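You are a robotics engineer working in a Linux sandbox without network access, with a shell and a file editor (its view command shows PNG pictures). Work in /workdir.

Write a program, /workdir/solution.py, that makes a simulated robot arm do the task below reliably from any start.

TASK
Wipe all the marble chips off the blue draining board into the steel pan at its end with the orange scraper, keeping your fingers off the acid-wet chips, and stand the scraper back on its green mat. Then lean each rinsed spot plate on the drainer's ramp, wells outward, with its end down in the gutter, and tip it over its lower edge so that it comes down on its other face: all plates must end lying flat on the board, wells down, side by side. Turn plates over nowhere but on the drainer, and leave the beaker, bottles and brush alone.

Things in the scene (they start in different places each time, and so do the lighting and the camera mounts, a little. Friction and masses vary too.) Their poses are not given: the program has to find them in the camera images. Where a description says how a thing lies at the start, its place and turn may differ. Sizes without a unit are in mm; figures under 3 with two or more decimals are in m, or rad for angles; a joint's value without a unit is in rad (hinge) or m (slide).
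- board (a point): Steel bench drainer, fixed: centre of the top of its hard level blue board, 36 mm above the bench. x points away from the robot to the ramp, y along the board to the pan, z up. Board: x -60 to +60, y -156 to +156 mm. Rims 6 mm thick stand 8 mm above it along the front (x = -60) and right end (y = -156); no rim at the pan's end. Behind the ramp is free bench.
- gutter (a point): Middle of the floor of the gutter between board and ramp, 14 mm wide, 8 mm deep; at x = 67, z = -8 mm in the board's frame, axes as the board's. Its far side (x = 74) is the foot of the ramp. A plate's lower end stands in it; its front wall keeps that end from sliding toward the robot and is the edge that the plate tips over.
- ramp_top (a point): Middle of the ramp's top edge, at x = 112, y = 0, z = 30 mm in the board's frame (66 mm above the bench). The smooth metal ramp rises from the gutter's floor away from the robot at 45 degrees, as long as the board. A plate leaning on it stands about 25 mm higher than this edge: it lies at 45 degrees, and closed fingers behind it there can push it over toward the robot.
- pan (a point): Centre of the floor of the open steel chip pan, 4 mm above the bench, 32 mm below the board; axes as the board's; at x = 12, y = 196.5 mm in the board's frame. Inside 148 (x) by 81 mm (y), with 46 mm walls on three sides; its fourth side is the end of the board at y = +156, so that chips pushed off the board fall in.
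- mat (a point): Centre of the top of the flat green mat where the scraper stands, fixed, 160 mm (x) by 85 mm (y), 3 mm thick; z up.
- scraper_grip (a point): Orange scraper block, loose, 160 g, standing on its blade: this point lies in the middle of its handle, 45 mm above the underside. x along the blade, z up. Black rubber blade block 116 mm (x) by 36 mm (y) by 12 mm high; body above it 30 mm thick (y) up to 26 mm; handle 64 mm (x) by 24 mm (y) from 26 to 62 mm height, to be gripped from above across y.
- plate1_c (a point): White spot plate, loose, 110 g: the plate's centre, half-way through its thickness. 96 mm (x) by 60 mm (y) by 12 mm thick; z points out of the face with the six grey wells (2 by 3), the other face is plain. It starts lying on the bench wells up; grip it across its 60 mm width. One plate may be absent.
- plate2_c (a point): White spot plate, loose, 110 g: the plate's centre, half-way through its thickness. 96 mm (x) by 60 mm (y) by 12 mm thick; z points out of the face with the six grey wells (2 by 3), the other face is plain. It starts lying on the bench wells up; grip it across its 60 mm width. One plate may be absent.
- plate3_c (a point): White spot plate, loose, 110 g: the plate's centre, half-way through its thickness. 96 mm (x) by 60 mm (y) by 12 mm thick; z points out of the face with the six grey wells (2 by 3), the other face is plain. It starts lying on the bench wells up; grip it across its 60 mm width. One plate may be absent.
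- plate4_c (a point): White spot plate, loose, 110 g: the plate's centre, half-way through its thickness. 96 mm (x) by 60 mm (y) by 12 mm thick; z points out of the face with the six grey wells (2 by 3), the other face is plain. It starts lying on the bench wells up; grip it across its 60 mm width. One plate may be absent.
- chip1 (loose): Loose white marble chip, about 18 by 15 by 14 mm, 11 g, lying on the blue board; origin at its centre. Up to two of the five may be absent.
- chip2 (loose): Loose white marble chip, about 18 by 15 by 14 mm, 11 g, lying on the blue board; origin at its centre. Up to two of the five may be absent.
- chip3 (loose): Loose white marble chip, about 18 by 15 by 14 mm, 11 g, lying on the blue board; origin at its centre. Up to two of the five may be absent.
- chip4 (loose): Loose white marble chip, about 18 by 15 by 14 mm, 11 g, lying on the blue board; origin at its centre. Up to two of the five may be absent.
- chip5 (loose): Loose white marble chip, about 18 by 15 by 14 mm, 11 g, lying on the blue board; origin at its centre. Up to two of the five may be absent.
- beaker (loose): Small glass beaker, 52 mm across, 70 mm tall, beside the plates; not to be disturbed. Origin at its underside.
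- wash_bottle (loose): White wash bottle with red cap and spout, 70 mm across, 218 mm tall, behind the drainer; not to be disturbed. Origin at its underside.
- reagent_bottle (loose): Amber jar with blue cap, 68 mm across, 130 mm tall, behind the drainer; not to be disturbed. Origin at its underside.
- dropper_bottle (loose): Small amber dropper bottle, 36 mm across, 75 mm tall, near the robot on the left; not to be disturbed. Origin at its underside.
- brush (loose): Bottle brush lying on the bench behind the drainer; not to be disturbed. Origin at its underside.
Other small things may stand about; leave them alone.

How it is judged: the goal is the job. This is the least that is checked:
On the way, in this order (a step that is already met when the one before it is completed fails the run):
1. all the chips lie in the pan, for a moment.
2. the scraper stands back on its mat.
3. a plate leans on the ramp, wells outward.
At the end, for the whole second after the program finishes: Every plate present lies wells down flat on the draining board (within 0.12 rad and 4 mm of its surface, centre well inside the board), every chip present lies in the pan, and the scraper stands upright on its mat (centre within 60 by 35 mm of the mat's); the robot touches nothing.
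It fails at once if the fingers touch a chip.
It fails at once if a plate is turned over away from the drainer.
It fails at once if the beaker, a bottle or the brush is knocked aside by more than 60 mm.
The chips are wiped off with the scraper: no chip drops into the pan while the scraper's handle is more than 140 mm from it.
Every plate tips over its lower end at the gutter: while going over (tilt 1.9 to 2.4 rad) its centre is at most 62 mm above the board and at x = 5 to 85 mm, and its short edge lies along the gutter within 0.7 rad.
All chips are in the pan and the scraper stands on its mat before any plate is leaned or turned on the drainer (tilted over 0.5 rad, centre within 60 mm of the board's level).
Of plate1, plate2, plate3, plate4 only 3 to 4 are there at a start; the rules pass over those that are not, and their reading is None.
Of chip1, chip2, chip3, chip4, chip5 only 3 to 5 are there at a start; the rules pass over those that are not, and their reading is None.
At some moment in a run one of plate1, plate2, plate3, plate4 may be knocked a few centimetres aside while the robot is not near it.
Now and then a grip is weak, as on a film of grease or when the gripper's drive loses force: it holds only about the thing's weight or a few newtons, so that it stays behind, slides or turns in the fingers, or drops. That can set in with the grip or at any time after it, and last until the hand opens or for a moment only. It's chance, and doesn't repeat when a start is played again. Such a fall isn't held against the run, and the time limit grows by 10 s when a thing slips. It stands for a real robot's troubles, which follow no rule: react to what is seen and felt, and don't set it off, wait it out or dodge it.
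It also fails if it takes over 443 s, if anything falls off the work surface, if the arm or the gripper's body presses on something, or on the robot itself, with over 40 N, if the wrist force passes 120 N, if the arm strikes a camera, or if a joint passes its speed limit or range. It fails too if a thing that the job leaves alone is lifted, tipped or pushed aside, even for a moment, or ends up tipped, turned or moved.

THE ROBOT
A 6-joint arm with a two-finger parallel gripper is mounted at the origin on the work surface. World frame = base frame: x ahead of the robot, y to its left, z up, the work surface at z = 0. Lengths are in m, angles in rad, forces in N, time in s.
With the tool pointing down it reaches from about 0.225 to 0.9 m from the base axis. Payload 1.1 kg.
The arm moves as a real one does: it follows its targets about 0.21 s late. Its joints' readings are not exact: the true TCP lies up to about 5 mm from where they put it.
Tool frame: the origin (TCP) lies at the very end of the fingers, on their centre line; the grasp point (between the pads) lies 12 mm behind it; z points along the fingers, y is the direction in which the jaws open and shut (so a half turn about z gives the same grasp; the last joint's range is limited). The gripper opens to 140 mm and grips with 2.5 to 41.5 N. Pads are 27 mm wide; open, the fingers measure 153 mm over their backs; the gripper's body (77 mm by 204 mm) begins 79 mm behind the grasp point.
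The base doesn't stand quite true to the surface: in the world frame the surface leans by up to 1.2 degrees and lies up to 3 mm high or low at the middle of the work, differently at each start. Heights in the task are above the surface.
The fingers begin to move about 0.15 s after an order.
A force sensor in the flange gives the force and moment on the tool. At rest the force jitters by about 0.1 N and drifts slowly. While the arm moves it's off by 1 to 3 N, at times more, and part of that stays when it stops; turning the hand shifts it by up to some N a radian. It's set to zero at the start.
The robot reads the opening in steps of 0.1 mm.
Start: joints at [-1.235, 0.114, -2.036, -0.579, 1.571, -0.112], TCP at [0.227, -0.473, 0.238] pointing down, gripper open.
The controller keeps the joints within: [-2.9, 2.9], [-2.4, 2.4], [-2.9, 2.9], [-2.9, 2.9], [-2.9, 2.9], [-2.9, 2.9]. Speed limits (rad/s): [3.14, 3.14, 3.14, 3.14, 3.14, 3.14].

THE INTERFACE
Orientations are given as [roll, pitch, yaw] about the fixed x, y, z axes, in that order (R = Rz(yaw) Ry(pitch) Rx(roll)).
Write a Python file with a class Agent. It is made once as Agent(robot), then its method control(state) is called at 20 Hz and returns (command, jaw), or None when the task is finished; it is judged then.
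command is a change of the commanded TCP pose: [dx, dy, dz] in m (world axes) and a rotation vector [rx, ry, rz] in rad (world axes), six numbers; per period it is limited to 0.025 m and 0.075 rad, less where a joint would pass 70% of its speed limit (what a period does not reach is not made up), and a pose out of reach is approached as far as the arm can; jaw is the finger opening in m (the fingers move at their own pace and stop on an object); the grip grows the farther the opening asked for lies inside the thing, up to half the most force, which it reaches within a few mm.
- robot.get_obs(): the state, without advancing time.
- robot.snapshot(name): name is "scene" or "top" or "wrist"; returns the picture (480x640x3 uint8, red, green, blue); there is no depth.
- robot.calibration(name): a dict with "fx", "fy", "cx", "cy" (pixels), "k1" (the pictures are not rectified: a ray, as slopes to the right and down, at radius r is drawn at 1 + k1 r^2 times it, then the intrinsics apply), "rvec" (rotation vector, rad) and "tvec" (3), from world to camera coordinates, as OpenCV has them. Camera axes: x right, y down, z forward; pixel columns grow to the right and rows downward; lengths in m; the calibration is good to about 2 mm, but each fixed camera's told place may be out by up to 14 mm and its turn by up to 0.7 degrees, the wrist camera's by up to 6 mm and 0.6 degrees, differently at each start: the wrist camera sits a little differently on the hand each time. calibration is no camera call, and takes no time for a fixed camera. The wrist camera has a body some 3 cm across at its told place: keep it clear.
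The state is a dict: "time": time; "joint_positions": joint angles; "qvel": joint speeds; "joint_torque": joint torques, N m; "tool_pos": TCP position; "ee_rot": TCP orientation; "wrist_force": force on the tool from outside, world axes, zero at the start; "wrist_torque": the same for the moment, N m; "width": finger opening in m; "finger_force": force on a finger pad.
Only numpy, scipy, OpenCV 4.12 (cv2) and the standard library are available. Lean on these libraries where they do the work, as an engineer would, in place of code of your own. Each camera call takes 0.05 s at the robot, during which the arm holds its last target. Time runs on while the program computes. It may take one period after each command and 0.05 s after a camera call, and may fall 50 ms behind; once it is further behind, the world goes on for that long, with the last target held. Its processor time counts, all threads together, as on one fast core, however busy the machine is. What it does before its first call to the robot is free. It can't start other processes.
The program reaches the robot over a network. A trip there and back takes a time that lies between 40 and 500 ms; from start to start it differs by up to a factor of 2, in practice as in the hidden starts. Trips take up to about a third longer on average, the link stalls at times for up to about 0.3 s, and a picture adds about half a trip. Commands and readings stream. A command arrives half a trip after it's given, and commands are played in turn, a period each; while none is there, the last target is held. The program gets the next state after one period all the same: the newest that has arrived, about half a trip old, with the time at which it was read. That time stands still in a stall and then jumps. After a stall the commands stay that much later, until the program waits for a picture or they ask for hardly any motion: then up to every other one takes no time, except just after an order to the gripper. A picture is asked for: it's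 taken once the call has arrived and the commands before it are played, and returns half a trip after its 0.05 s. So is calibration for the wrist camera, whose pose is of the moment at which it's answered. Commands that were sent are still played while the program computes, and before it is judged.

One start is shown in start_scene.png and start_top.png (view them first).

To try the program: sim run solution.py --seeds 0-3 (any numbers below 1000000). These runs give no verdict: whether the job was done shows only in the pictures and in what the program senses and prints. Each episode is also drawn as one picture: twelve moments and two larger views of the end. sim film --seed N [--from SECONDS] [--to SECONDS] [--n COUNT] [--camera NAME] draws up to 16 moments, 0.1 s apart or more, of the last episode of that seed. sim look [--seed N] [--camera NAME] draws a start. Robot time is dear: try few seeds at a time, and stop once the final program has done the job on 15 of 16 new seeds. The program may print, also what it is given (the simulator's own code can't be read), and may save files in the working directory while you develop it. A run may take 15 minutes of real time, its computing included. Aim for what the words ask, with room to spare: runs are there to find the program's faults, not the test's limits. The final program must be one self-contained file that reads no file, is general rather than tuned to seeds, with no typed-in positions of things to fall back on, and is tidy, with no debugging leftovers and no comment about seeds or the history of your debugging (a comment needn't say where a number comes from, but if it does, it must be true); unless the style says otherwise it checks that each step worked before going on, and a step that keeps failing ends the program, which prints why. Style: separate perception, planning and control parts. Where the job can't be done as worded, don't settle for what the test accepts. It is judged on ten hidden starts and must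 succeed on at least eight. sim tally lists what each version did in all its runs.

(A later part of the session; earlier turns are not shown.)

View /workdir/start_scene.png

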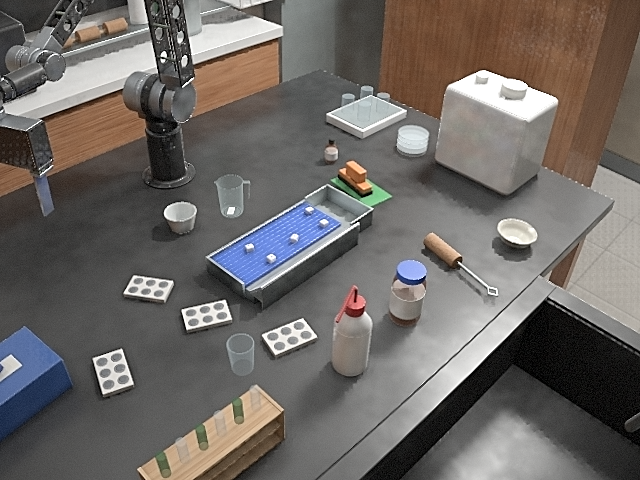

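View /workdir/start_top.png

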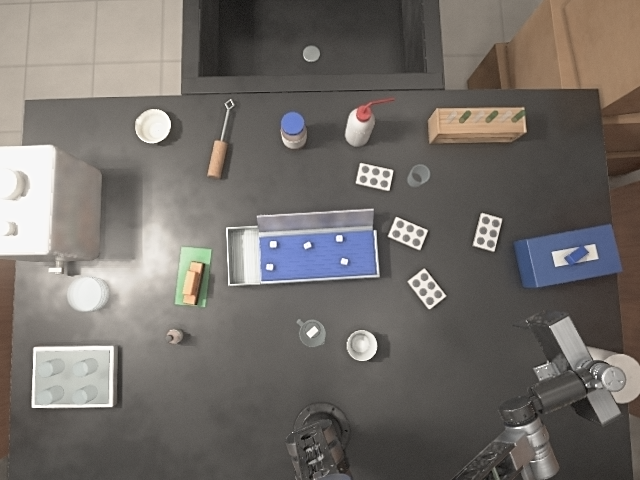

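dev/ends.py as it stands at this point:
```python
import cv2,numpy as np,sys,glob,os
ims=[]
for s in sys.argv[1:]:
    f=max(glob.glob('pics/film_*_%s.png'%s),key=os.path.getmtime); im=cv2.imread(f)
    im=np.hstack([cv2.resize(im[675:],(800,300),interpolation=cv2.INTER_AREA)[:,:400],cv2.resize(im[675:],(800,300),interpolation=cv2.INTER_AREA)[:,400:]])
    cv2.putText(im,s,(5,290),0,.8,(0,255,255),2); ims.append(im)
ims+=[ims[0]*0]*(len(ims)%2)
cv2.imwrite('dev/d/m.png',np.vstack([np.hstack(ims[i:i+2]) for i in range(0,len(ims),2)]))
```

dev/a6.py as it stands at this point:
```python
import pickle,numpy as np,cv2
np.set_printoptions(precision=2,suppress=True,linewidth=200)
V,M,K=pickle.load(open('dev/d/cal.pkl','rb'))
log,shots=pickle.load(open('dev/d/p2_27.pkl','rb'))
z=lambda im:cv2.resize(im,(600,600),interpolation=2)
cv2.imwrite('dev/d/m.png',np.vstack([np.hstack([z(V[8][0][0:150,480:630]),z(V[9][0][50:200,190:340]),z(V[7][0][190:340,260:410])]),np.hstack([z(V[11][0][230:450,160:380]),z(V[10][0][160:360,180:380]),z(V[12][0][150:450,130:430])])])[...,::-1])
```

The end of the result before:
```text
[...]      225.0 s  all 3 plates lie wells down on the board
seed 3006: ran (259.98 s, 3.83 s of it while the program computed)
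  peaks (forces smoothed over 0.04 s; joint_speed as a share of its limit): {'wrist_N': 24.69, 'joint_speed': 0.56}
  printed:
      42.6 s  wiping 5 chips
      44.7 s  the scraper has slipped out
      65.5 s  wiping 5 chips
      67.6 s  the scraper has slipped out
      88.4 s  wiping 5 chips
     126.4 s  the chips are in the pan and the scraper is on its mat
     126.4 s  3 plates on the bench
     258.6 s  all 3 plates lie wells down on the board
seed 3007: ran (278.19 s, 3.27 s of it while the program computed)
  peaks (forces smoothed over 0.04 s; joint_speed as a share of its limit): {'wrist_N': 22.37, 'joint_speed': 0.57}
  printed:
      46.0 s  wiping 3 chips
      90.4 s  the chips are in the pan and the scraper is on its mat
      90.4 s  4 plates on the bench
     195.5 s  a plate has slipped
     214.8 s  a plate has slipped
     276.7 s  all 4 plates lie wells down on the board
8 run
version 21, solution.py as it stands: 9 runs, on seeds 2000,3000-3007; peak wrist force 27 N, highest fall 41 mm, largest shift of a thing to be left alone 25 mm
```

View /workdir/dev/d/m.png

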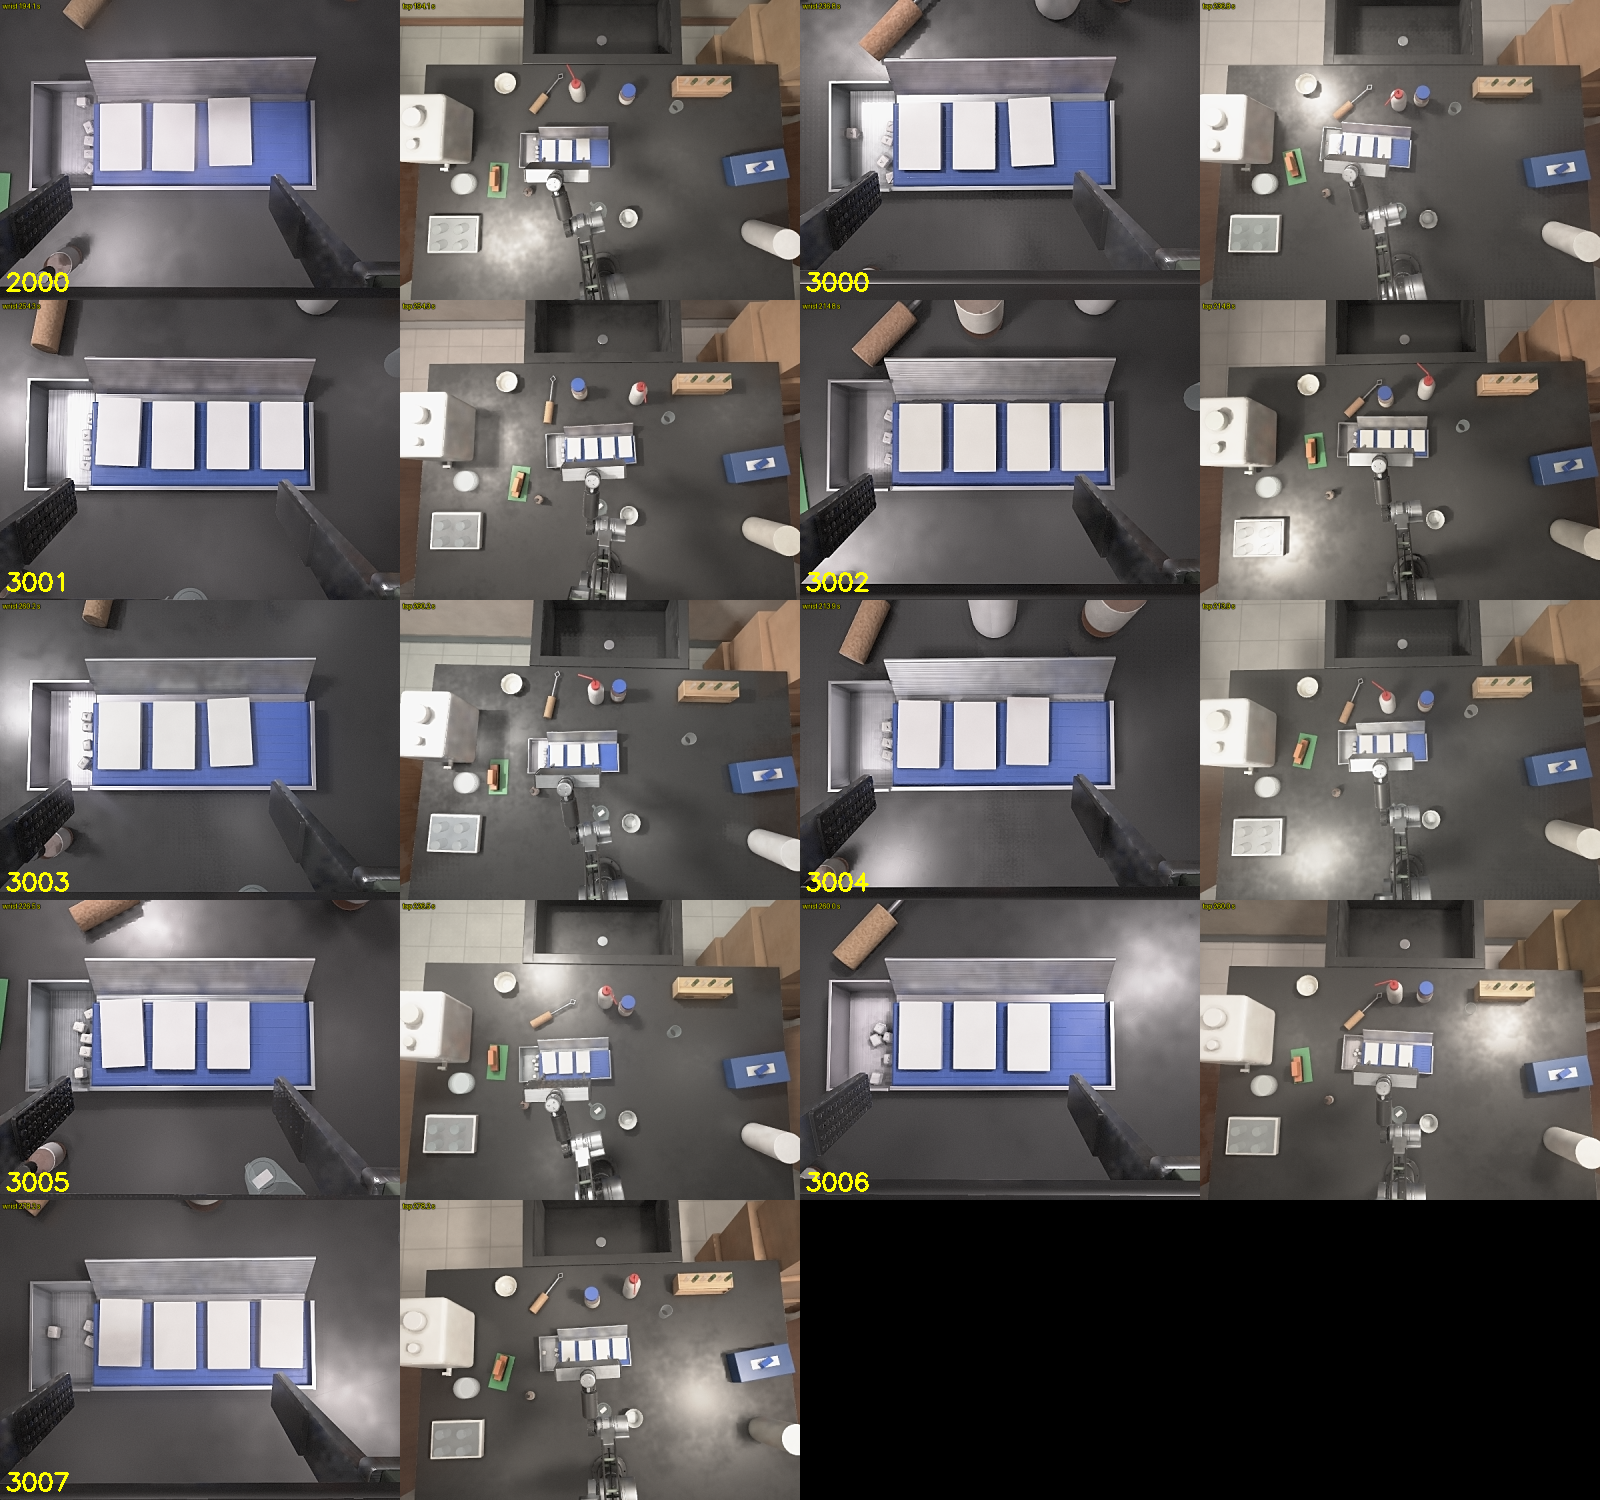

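```bash
cd /workdir; cat > dev/diff.py <<'E'
import cv2,numpy as np,sys,glob,os,subprocess
ims=[]
for s in sys.argv[1:]:
    f=max(glob.glob('pics/film_*_%s.png'%s),key=os.path.getmtime); end=cv2.imread(f)[675:,600:]
    p=subprocess.run(['sim','look','--seed',s,'--camera','top'],capture_output=True,text=True).stdout.split()[-1]
    st=cv2.resize(cv2.imread(p),(600,450),interpolation=cv2.INTER_AREA)
    a,b=[cv2.cvtColor(x,cv2.COLOR_BGR2GRAY) for x in (st,end)]
    im=np.dstack([b,b,a])[50:410].copy(); cv2.putText(im,s,(5,350),0,.8,(0,255,255),2); ims.append(im)
ims+=[ims[0]*0]*(-len(ims)%3)
cv2.imwrite('dev/d/m.png',np.vstack([np.hstack(ims[i:i+3]) for i in range(0,len(ims),3)]))
E
python dev/diff.py 2000 300{0..7}
```

View /workdir/dev/d/m.png

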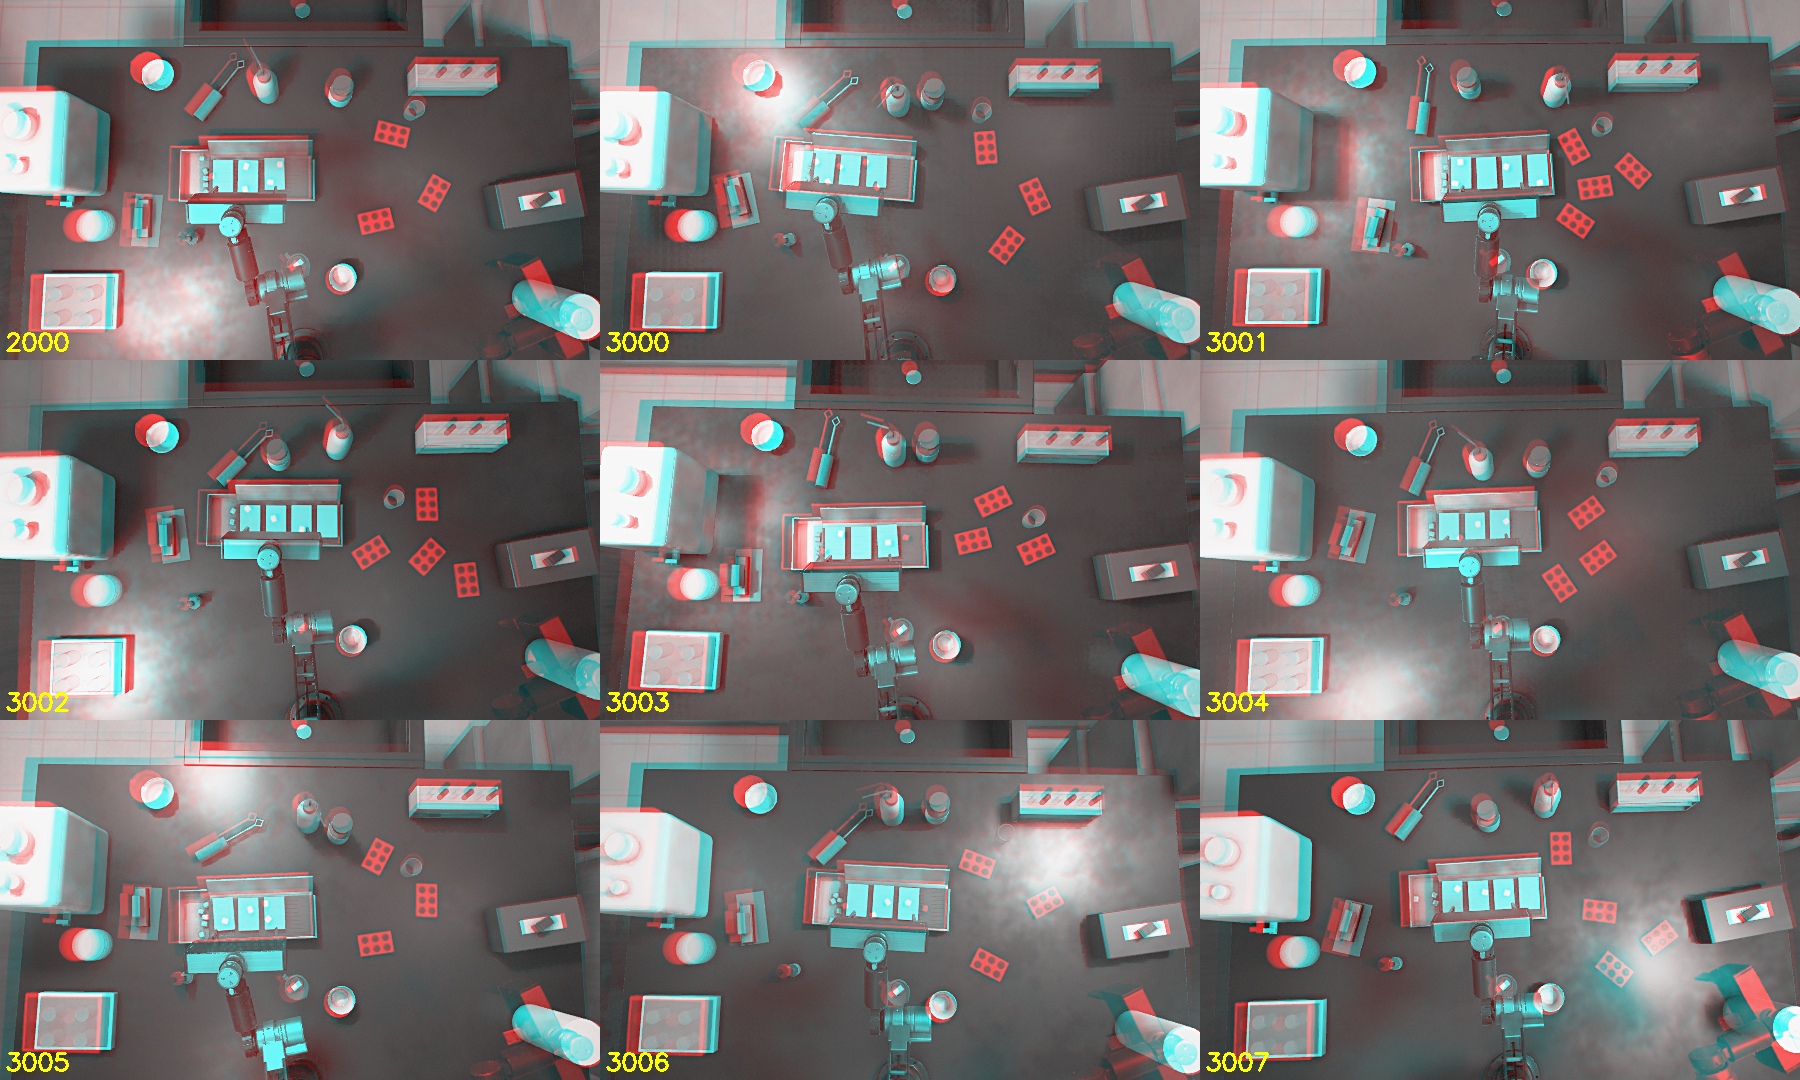

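```bash
cd /workdir; sim film --seed 3000 --camera top --from 0 --to 500 --n 2; python -c "
import cv2,glob,os
f=max(glob.glob('pics/part_*'),key=os.path.getmtime);print(f,cv2.imread(f).shape)"
```

```text
picture: /workdir/pics/part_2_3000.png
pics/part_2_3000.png (450, 1200, 3)
```

```bash
cd /workdir; cat > dev/diff.py <<'E'
import cv2,numpy as np,sys,subprocess
ims=[]
for s in sys.argv[1:]:
    p=subprocess.run(['sim','film','--seed',s,'--camera','top','--from','0','--to','500','--n','2'],capture_output=True,text=True).stdout.split()[-1]
    im=cv2.imread(p,0); a,b=im[:,:600],im[:,600:]
    im=np.dstack([b,b,a])[50:410].copy(); cv2.putText(im,s,(5,350),0,.8,(0,255,255),2); ims.append(im)
ims+=[ims[0]*0]*(-len(ims)%3)
cv2.imwrite('dev/d/m.png',np.vstack([np.hstack(ims[i:i+3]) for i in range(0,len(ims),3)]))
E
python dev/diff.py 2000 300{0..7}
```

View /workdir/dev/d/m.png

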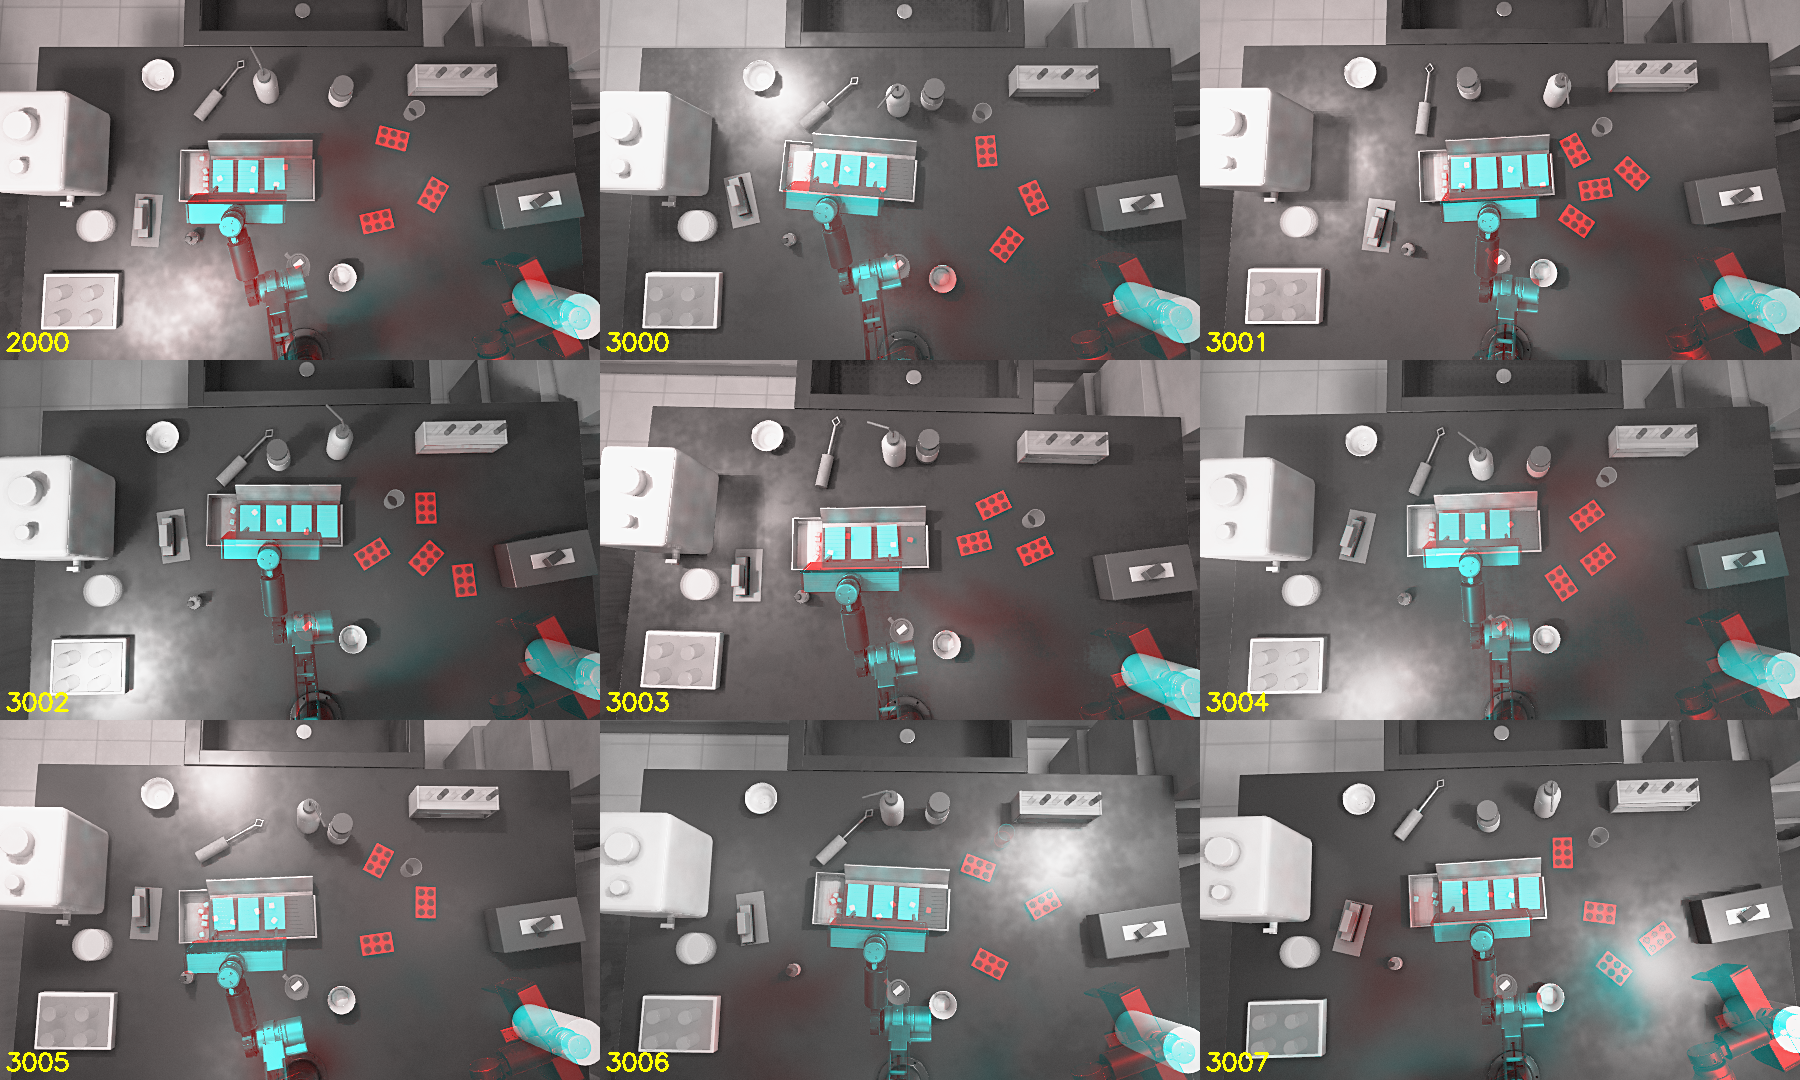

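```bash
cd /workdir; sed -n '/seed 3006: ran/,/seed 3007: ran/p' dev/b3.txt; sim film --seed 3006 --camera top --from 0 --to 255 --n 16
```

```text
seed 3006: ran (259.98 s, 3.83 s of it while the program computed)
  peaks (forces smoothed over 0.04 s; joint_speed as a share of its limit): {'wrist_N': 24.69, 'joint_speed': 0.56}
  printed:
      42.6 s  wiping 5 chips
      44.7 s  the scraper has slipped out
      65.5 s  wiping 5 chips
      67.6 s  the scraper has slipped out
      88.4 s  wiping 5 chips
     126.4 s  the chips are in the pan and the scraper is on its mat
     126.4 s  3 plates on the bench
     146.2 s  tipping a plate
     176.8 s  tipping a plate
     225.5 s  tipping a plate
     239.5 s  nudging a plate off the gutter
     248.7 s  nudging a plate off the gutter
     258.6 s  all 3 plates lie wells down on the board
seed 3007: ran (278.19 s, 3.27 s of it while the program computed)
picture: /workdir/pics/part_12_3006.png
```

View /workdir/pics/part_12_3006.png

```bash
cd /workdir; sim film --seed 3006 --camera scene --from 186 --to 216 --n 16;  sim film --seed 3006 --camera wrist --from 186 --to 216 --n 16
```

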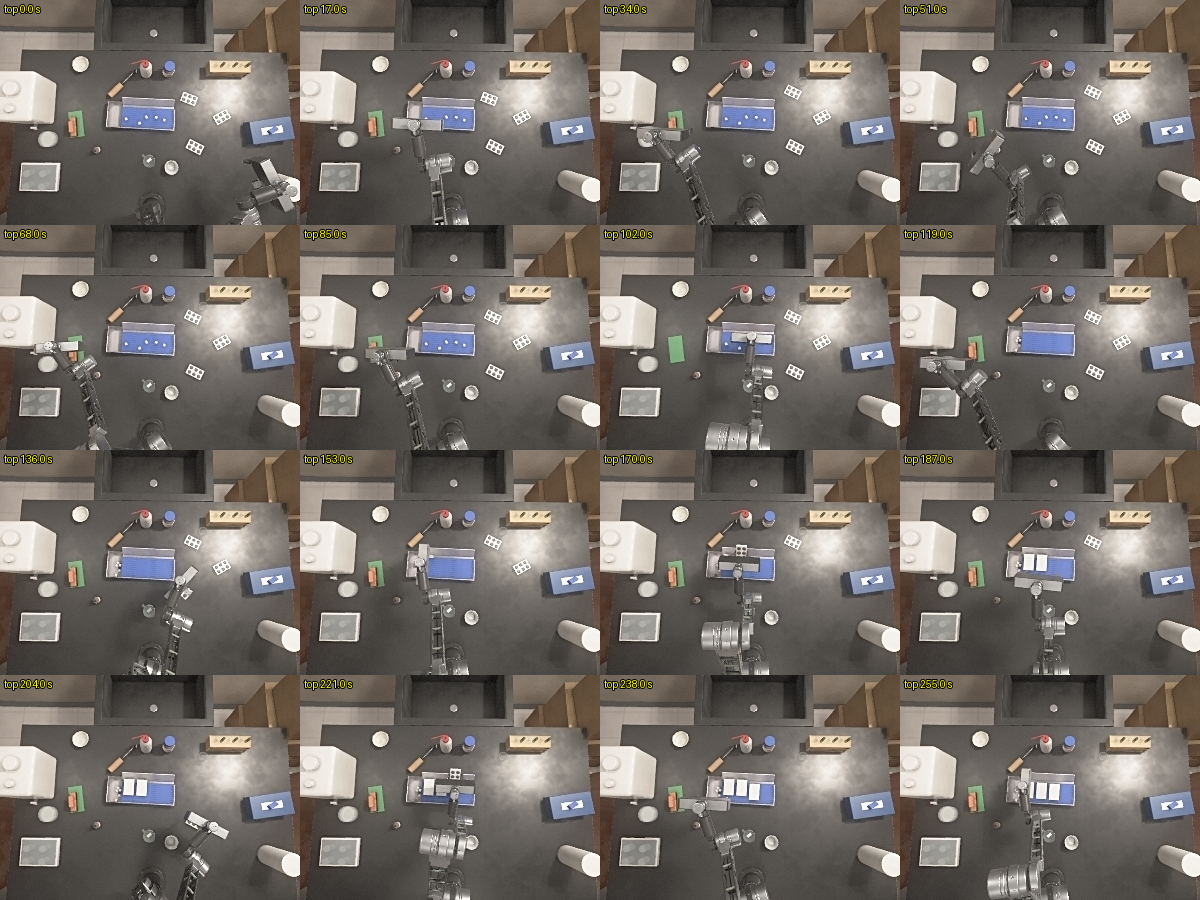

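```text
picture: /workdir/pics/part_13_3006.png
picture: /workdir/pics/part_14_3006.png
```

```bash
cd /workdir; python - <<'E'
import cv2,numpy as np,subprocess
def two(a,b,cam):
    p=subprocess.run(f'sim film --seed 3006 --camera {cam} --from {a} --to {b} --n 2'.split(),capture_output=True,text=True).stdout.split()[-1]
    im=cv2.imread(p); return im[:,:600],im[:,600:]
a,b=two(17,34,'top');c,d=two(187,258,'top')
z=lambda im,t:cv2.putText(cv2.resize(cv2.normalize(im[130:230,350:450],None,0,255,cv2.NORM_MINMAX),(450,450),interpolation=2),t,(5,440),0,1,(0,255,255),2)
row=np.hstack([z(i,t) for i,t in zip((a,b,c,d),('17','34','187','258'))])
for x in range(0,1800,450): cv2.drawMarker(row,(x+252,193),(0,0,255),0,14)
cv2.imwrite('dev/d/m.png',row)
E
```

View /workdir/dev/d/m.png

View /workdir/pics/part_14_3006.png

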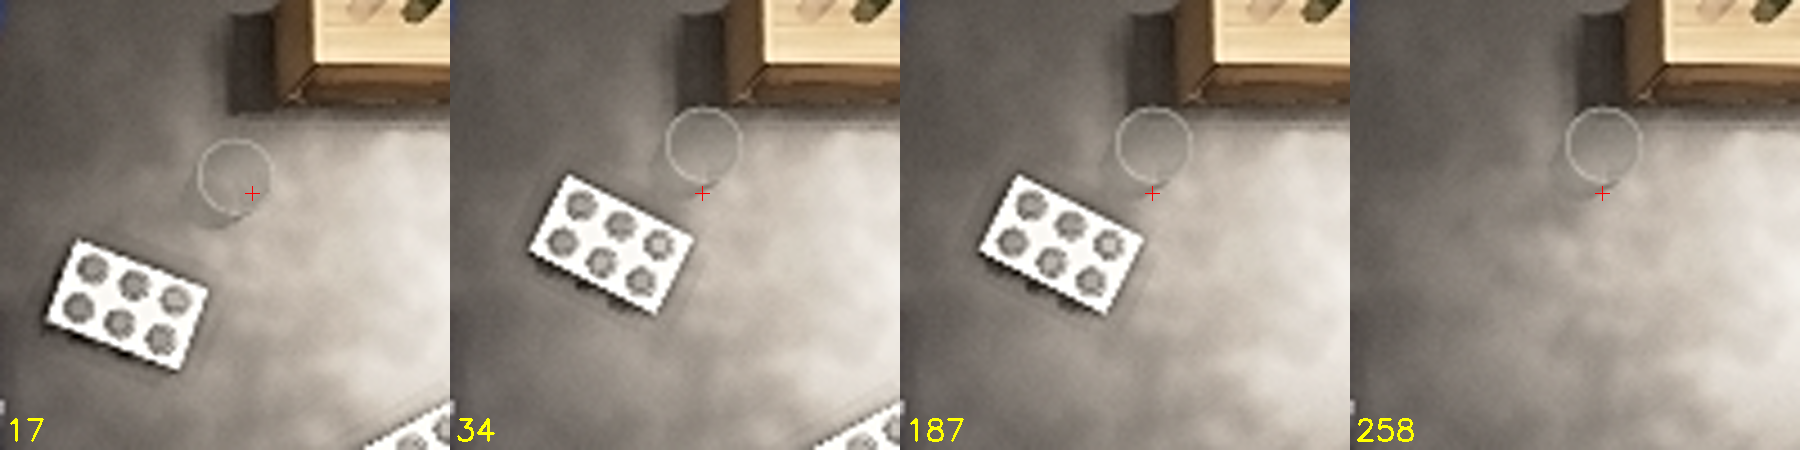

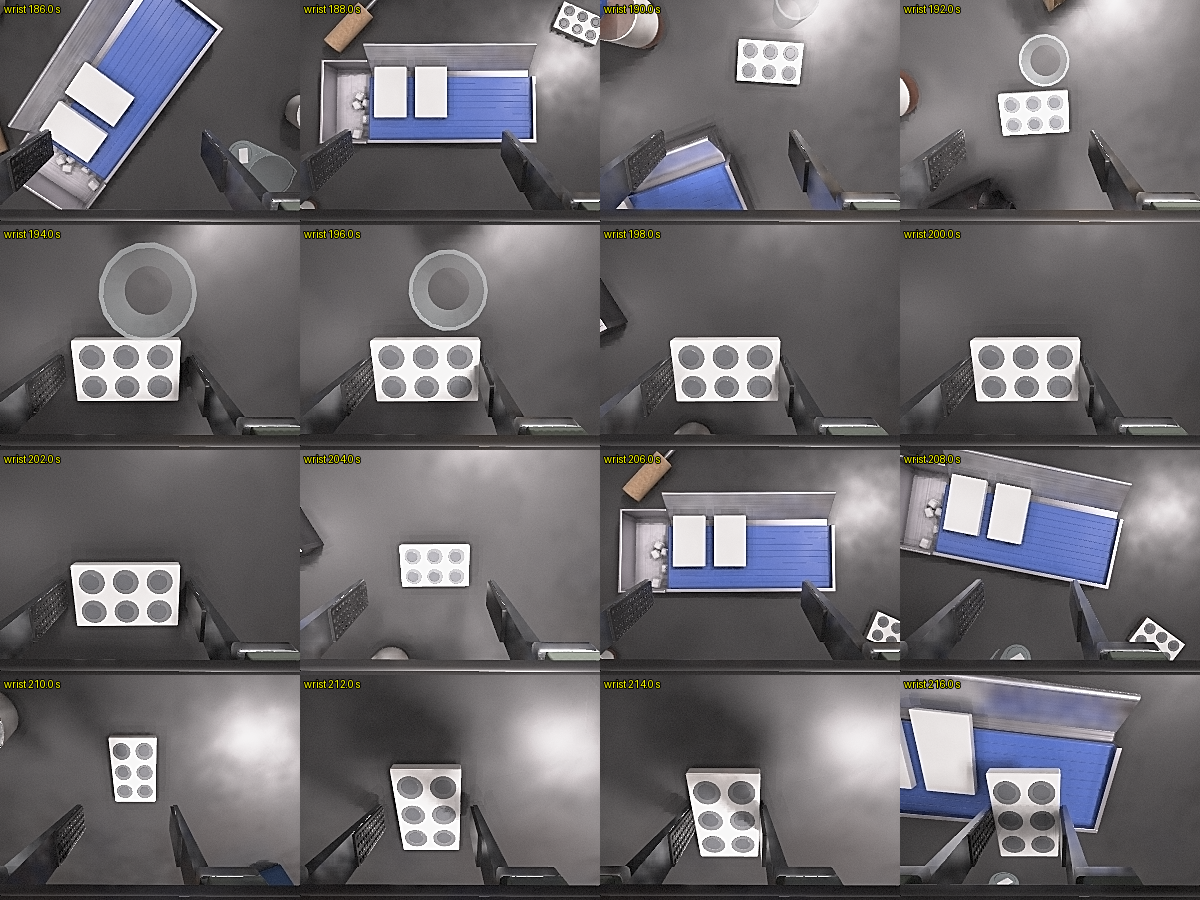

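```bash
cd /workdir; sim run solution.py --seeds 3008-3015 | tee dev/b4.txt | grep -v -e drawn -e tipping -e nudging; sim tally | tail -1; python dev/ends.py 30{08..15}; cp dev/d/m.png dev/d/m0.png; python dev/diff.py 30{08..15}
```

View /workdir/dev/d/m0.png

View /workdir/dev/d/m.png

```text
seed 3008: ran (229.28 s, 2.87 s of it while the program computed)
  peaks (forces smoothed over 0.04 s; joint_speed as a share of its limit): {'wrist_N': 16.17, 'joint_speed': 0.54}
  printed:
      43.3 s  wiping 4 chips
      82.3 s  the chips are in the pan and the scraper is on its mat
      82.3 s  4 plates on the bench
     227.8 s  all 4 plates lie wells down on the board
seed 3009: ran (209.69 s, 3.12 s of it while the program computed)
  peaks (forces smoothed over 0.04 s; joint_speed as a share of its limit): {'wrist_N': 12.27, 'joint_speed': 0.53}
  printed:
      42.5 s  wiping 4 chips
      78.0 s  the chips are in the pan and the scraper is on its mat
      78.0 s  3 plates on the bench
     192.3 s  moving a turned plate to its place
     208.3 s  all 3 plates lie wells down on the board
seed 3010: ran (256.85 s, 2.56 s of it while the program computed)
  peaks (forces smoothed over 0.04 s; joint_speed as a share of its limit): {'wrist_N': 19.78, 'joint_speed': 0.56}
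  printed:
      46.0 s  wiping 3 chips
      85.5 s  the chips are in the pan and the scraper is on its mat
      85.5 s  4 plates on the bench
     255.3 s  all 4 plates lie wells down on the board
seed 3011: ran (228.17 s, 3.34 s of it while the program computed)
  peaks (forces smoothed over 0.04 s; joint_speed as a share of its limit): {'wrist_N': 26.3, 'joint_speed': 0.63}
  printed:
      42.3 s  wiping 4 chips
      44.4 s  the scraper has slipped out
      66.4 s  wiping 4 chips
     111.1 s  the chips are in the pan and the scraper is on its mat
     111.1 s  3 plates on the bench
     226.7 s  all 3 plates lie wells down on the board
seed 3012: ran (253.97 s, 2.62 s of it while the program computed)
  peaks (forces smoothed over 0.04 s; joint_speed as a share of its limit): {'wrist_N': 22.07, 'joint_speed': 0.56}
  printed:
      45.1 s  wiping 4 chips
      91.1 s  the chips are in the pan and the scraper is on its mat
      91.1 s  4 plates on the bench
     252.5 s  all 4 plates lie wells down on the board
seed 3013: ran (205.42 s, 2.68 s of it while the program computed)
  peaks (forces smoothed over 0.04 s; joint_speed as a share of its limit): {'wrist_N': 19.93, 'joint_speed': 0.54}
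  printed:
      43.3 s  wiping 3 chips
      81.3 s  the chips are in the pan and the scraper is on its mat
      81.3 s  3 plates on the bench
     203.9 s  all 3 plates lie wells down on the board
seed 3014: ran (194.77 s, 2.65 s of it while the program computed)
  peaks (forces smoothed over 0.04 s; joint_speed as a share of its limit): {'wrist_N': 25.6, 'joint_speed': 0.55}
  printed:
      42.3 s  wiping 3 chips
      86.7 s  the chips are in the pan and the scraper is on its mat
      86.7 s  3 plates on the bench
     193.3 s  all 3 plates lie wells down on the board
seed 3015: ran (238.61 s, 3.06 s of it while the program computed)
  peaks (forces smoothed over 0.04 s; joint_speed as a share of its limit): {'wrist_N': 22.84, 'joint_speed': 0.54}
  printed:
      44.0 s  wiping 4 chips
      81.8 s  the chips are in the pan and the scraper is on its mat
      81.8 s  4 plates on the bench
     237.1 s  all 4 plates lie wells down on the board
8 run
version 21, solution.py as it stands: 17 runs, on seeds 2000,3000-3015; peak wrist force 27 N, highest fall 41 mm, largest shift of a thing to be left alone 25 mm
```

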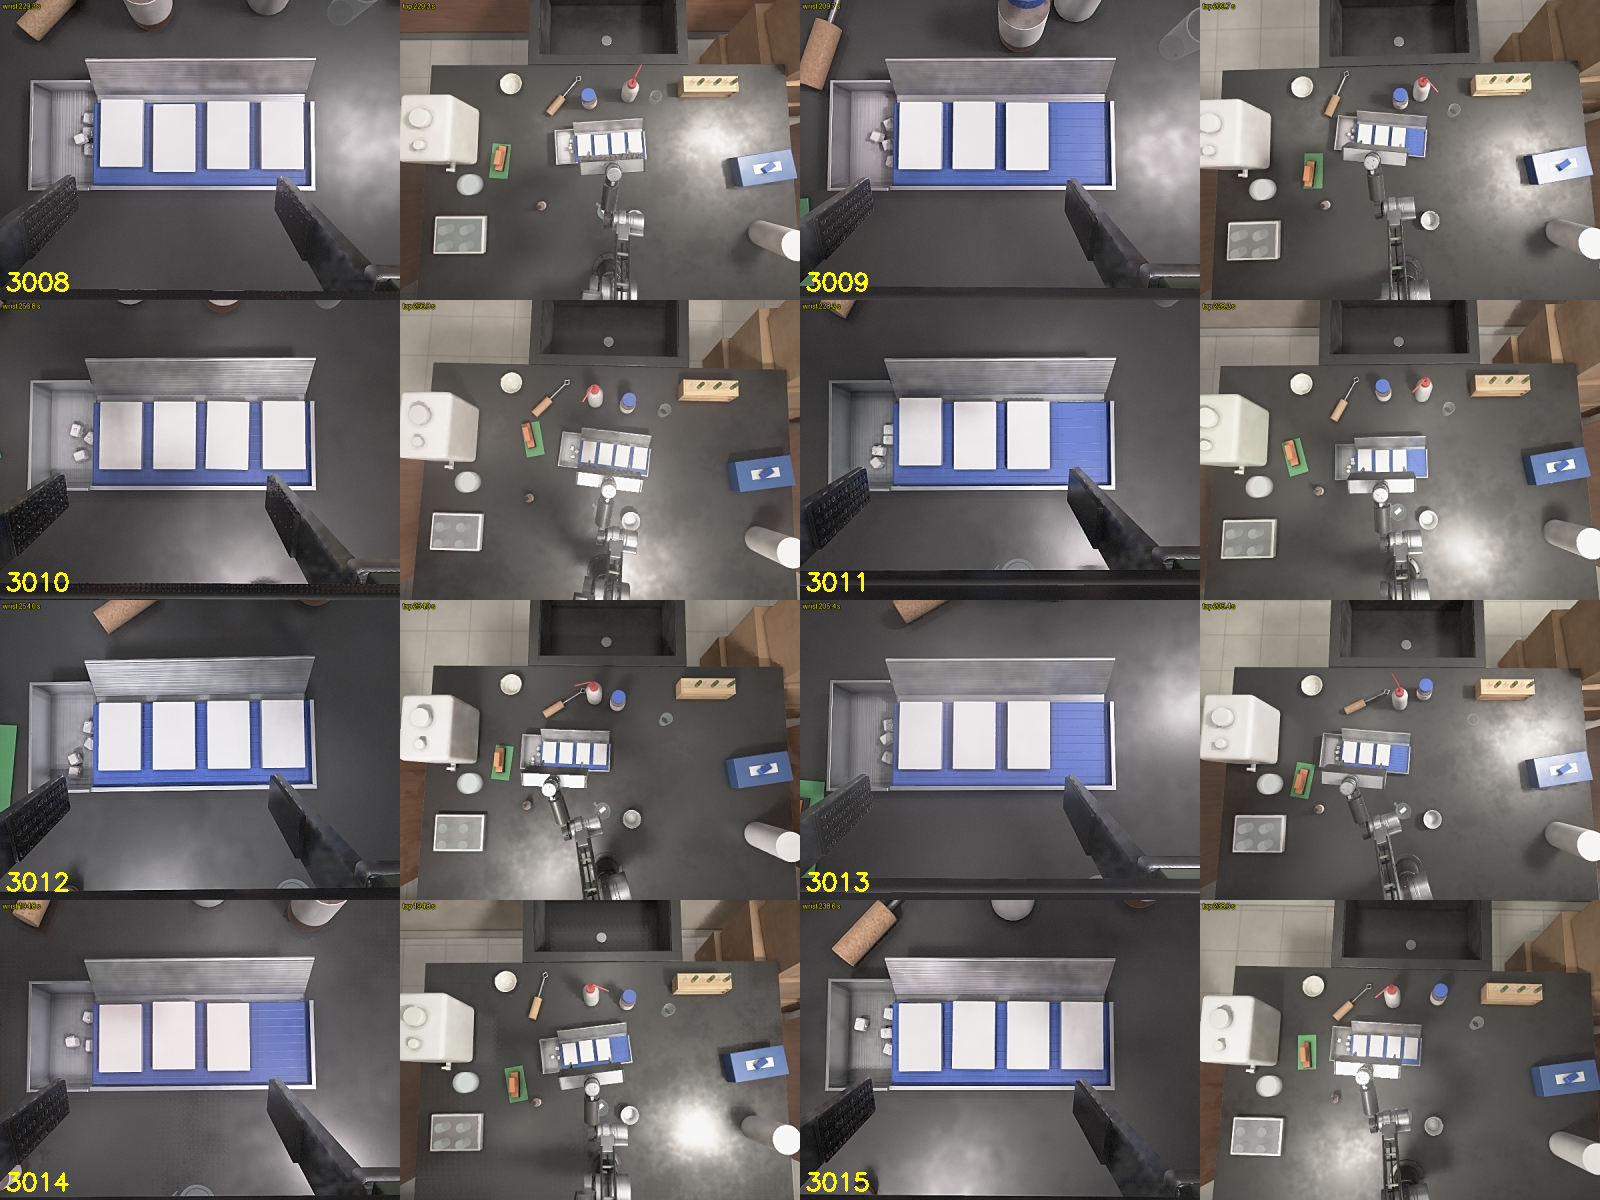

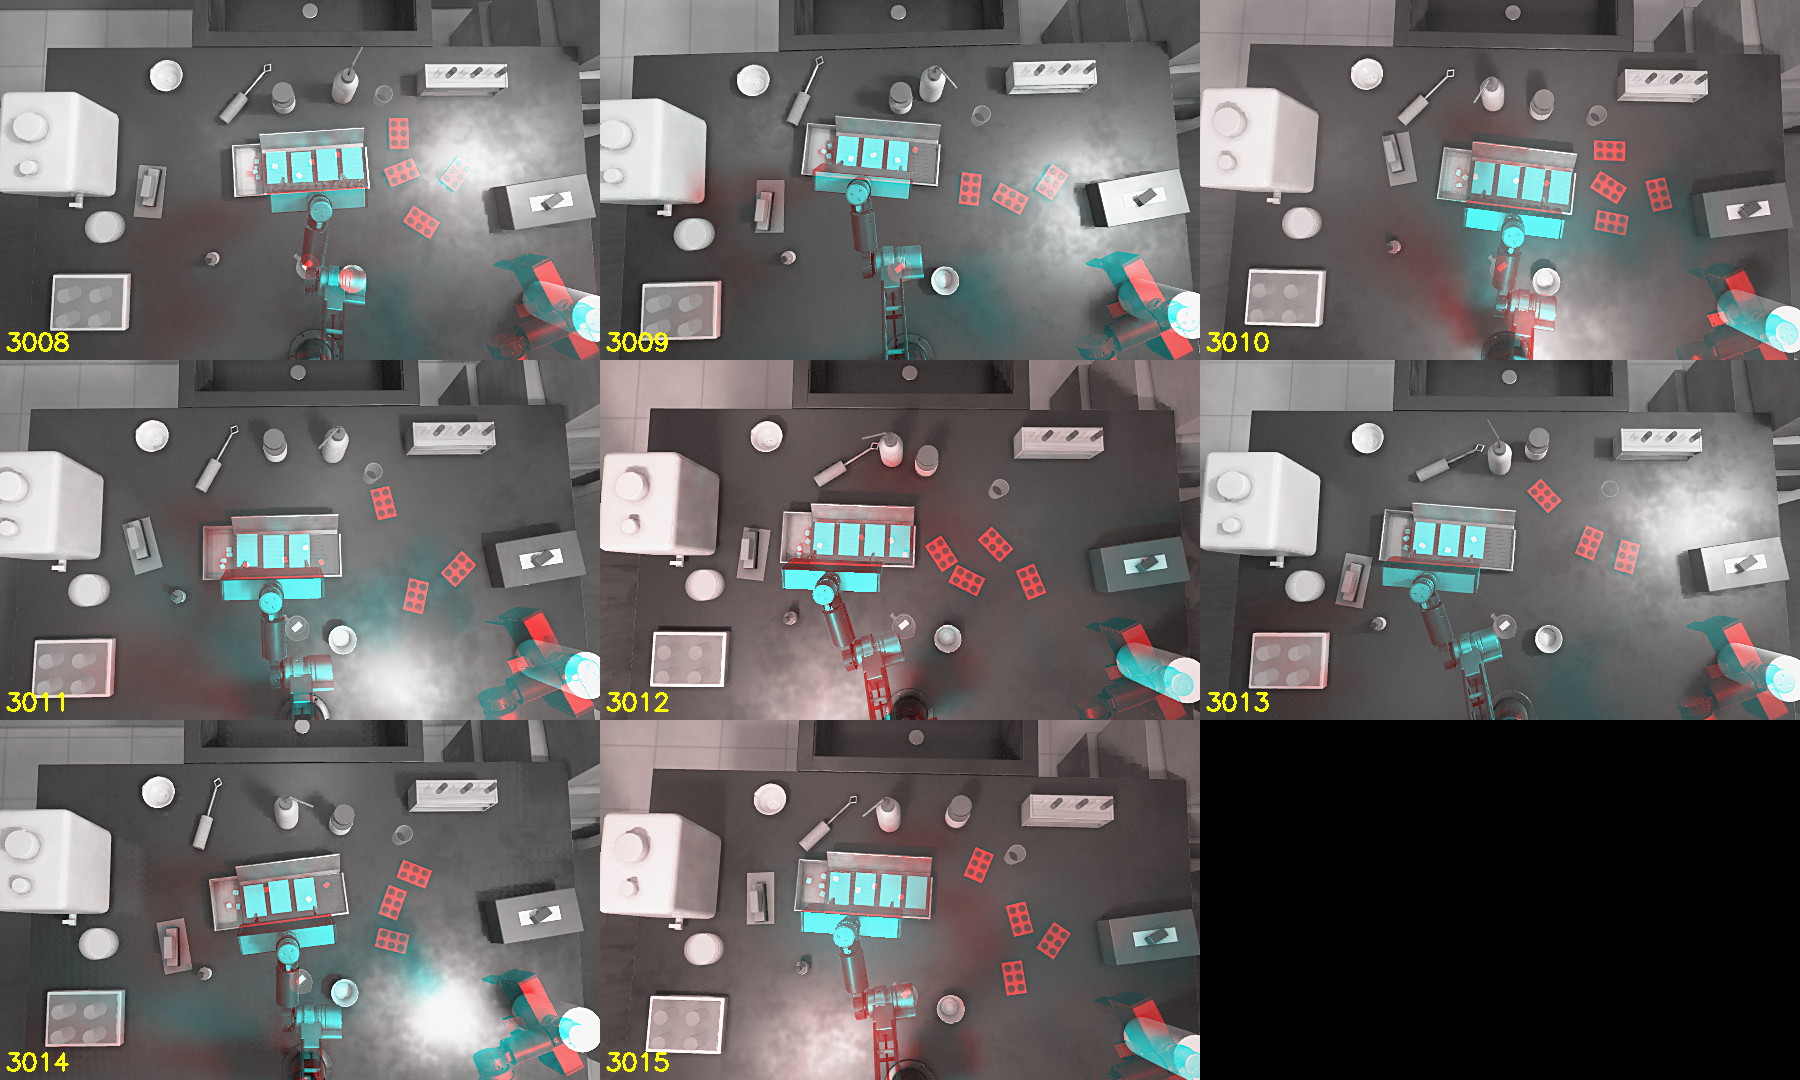

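```bash
cd /workdir; grep -n -i -E "seed|debug|todo|pickle|open\(\"|imwrite|imread" solution.py; awk 'length>120' solution.py | wc -l; grep -n "^import\|^from" solution.py; cat dev/b3.txt dev/b4.txt | grep -c "plate has slipped"; cat dev/b3.txt dev/b4.txt | grep -E "scraper has sl|weak"; sim tally | tail -8
```

```text
0
7:import contextlib
8:import itertools
9:from collections import namedtuple
11:import cv2
12:import numpy as np
13:from scipy.ndimage import uniform_filter1d
14:from scipy.optimize import least_squares
15:from scipy.spatial.transform import Rotation
7
      44.0 s  the grip on the scraper is weak
      44.7 s  the scraper has slipped out
      67.6 s  the scraper has slipped out
      44.4 s  the scraper has slipped out
version 14, dev/dbg2.py: 1 runs, on seeds 21; peak wrist force 23 N, highest fall 26 mm, largest shift of a thing to be left alone 0 mm
version 15, solution.py: 8 runs, on seeds 1000-1007; peak wrist force 116 N, highest fall 20 mm, largest shift of a thing to be left alone 203 mm
version 16, dev/dbg.py: 1 runs, on seeds 1004; peak wrist force 1 N, highest fall 0 mm, largest shift of a thing to be left alone 0 mm
version 17, dev/dbg.py: 1 runs, on seeds 1004; peak wrist force 7 N, highest fall 19 mm, largest shift of a thing to be left alone 0 mm
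version 18, dev/dbg.py: 1 runs, on seeds 1004; peak wrist force 7 N, highest fall 16 mm, largest shift of a thing to be left alone 0 mm
version 19, solution.py: 8 runs, on seeds 2000-2007; peak wrist force 32 N, highest fall 20 mm, largest shift of a thing to be left alone 0 mm
version 20, dev/dbg.py: 1 runs, on seeds 2000; peak wrist force 1 N, highest fall 0 mm, largest shift of a thing to be left alone 0 mm
version 21, solution.py as it stands: 17 runs, on seeds 2000,3000-3015; peak wrist force 27 N, highest fall 41 mm, largest shift of a thing to be left alone 25 mm
```

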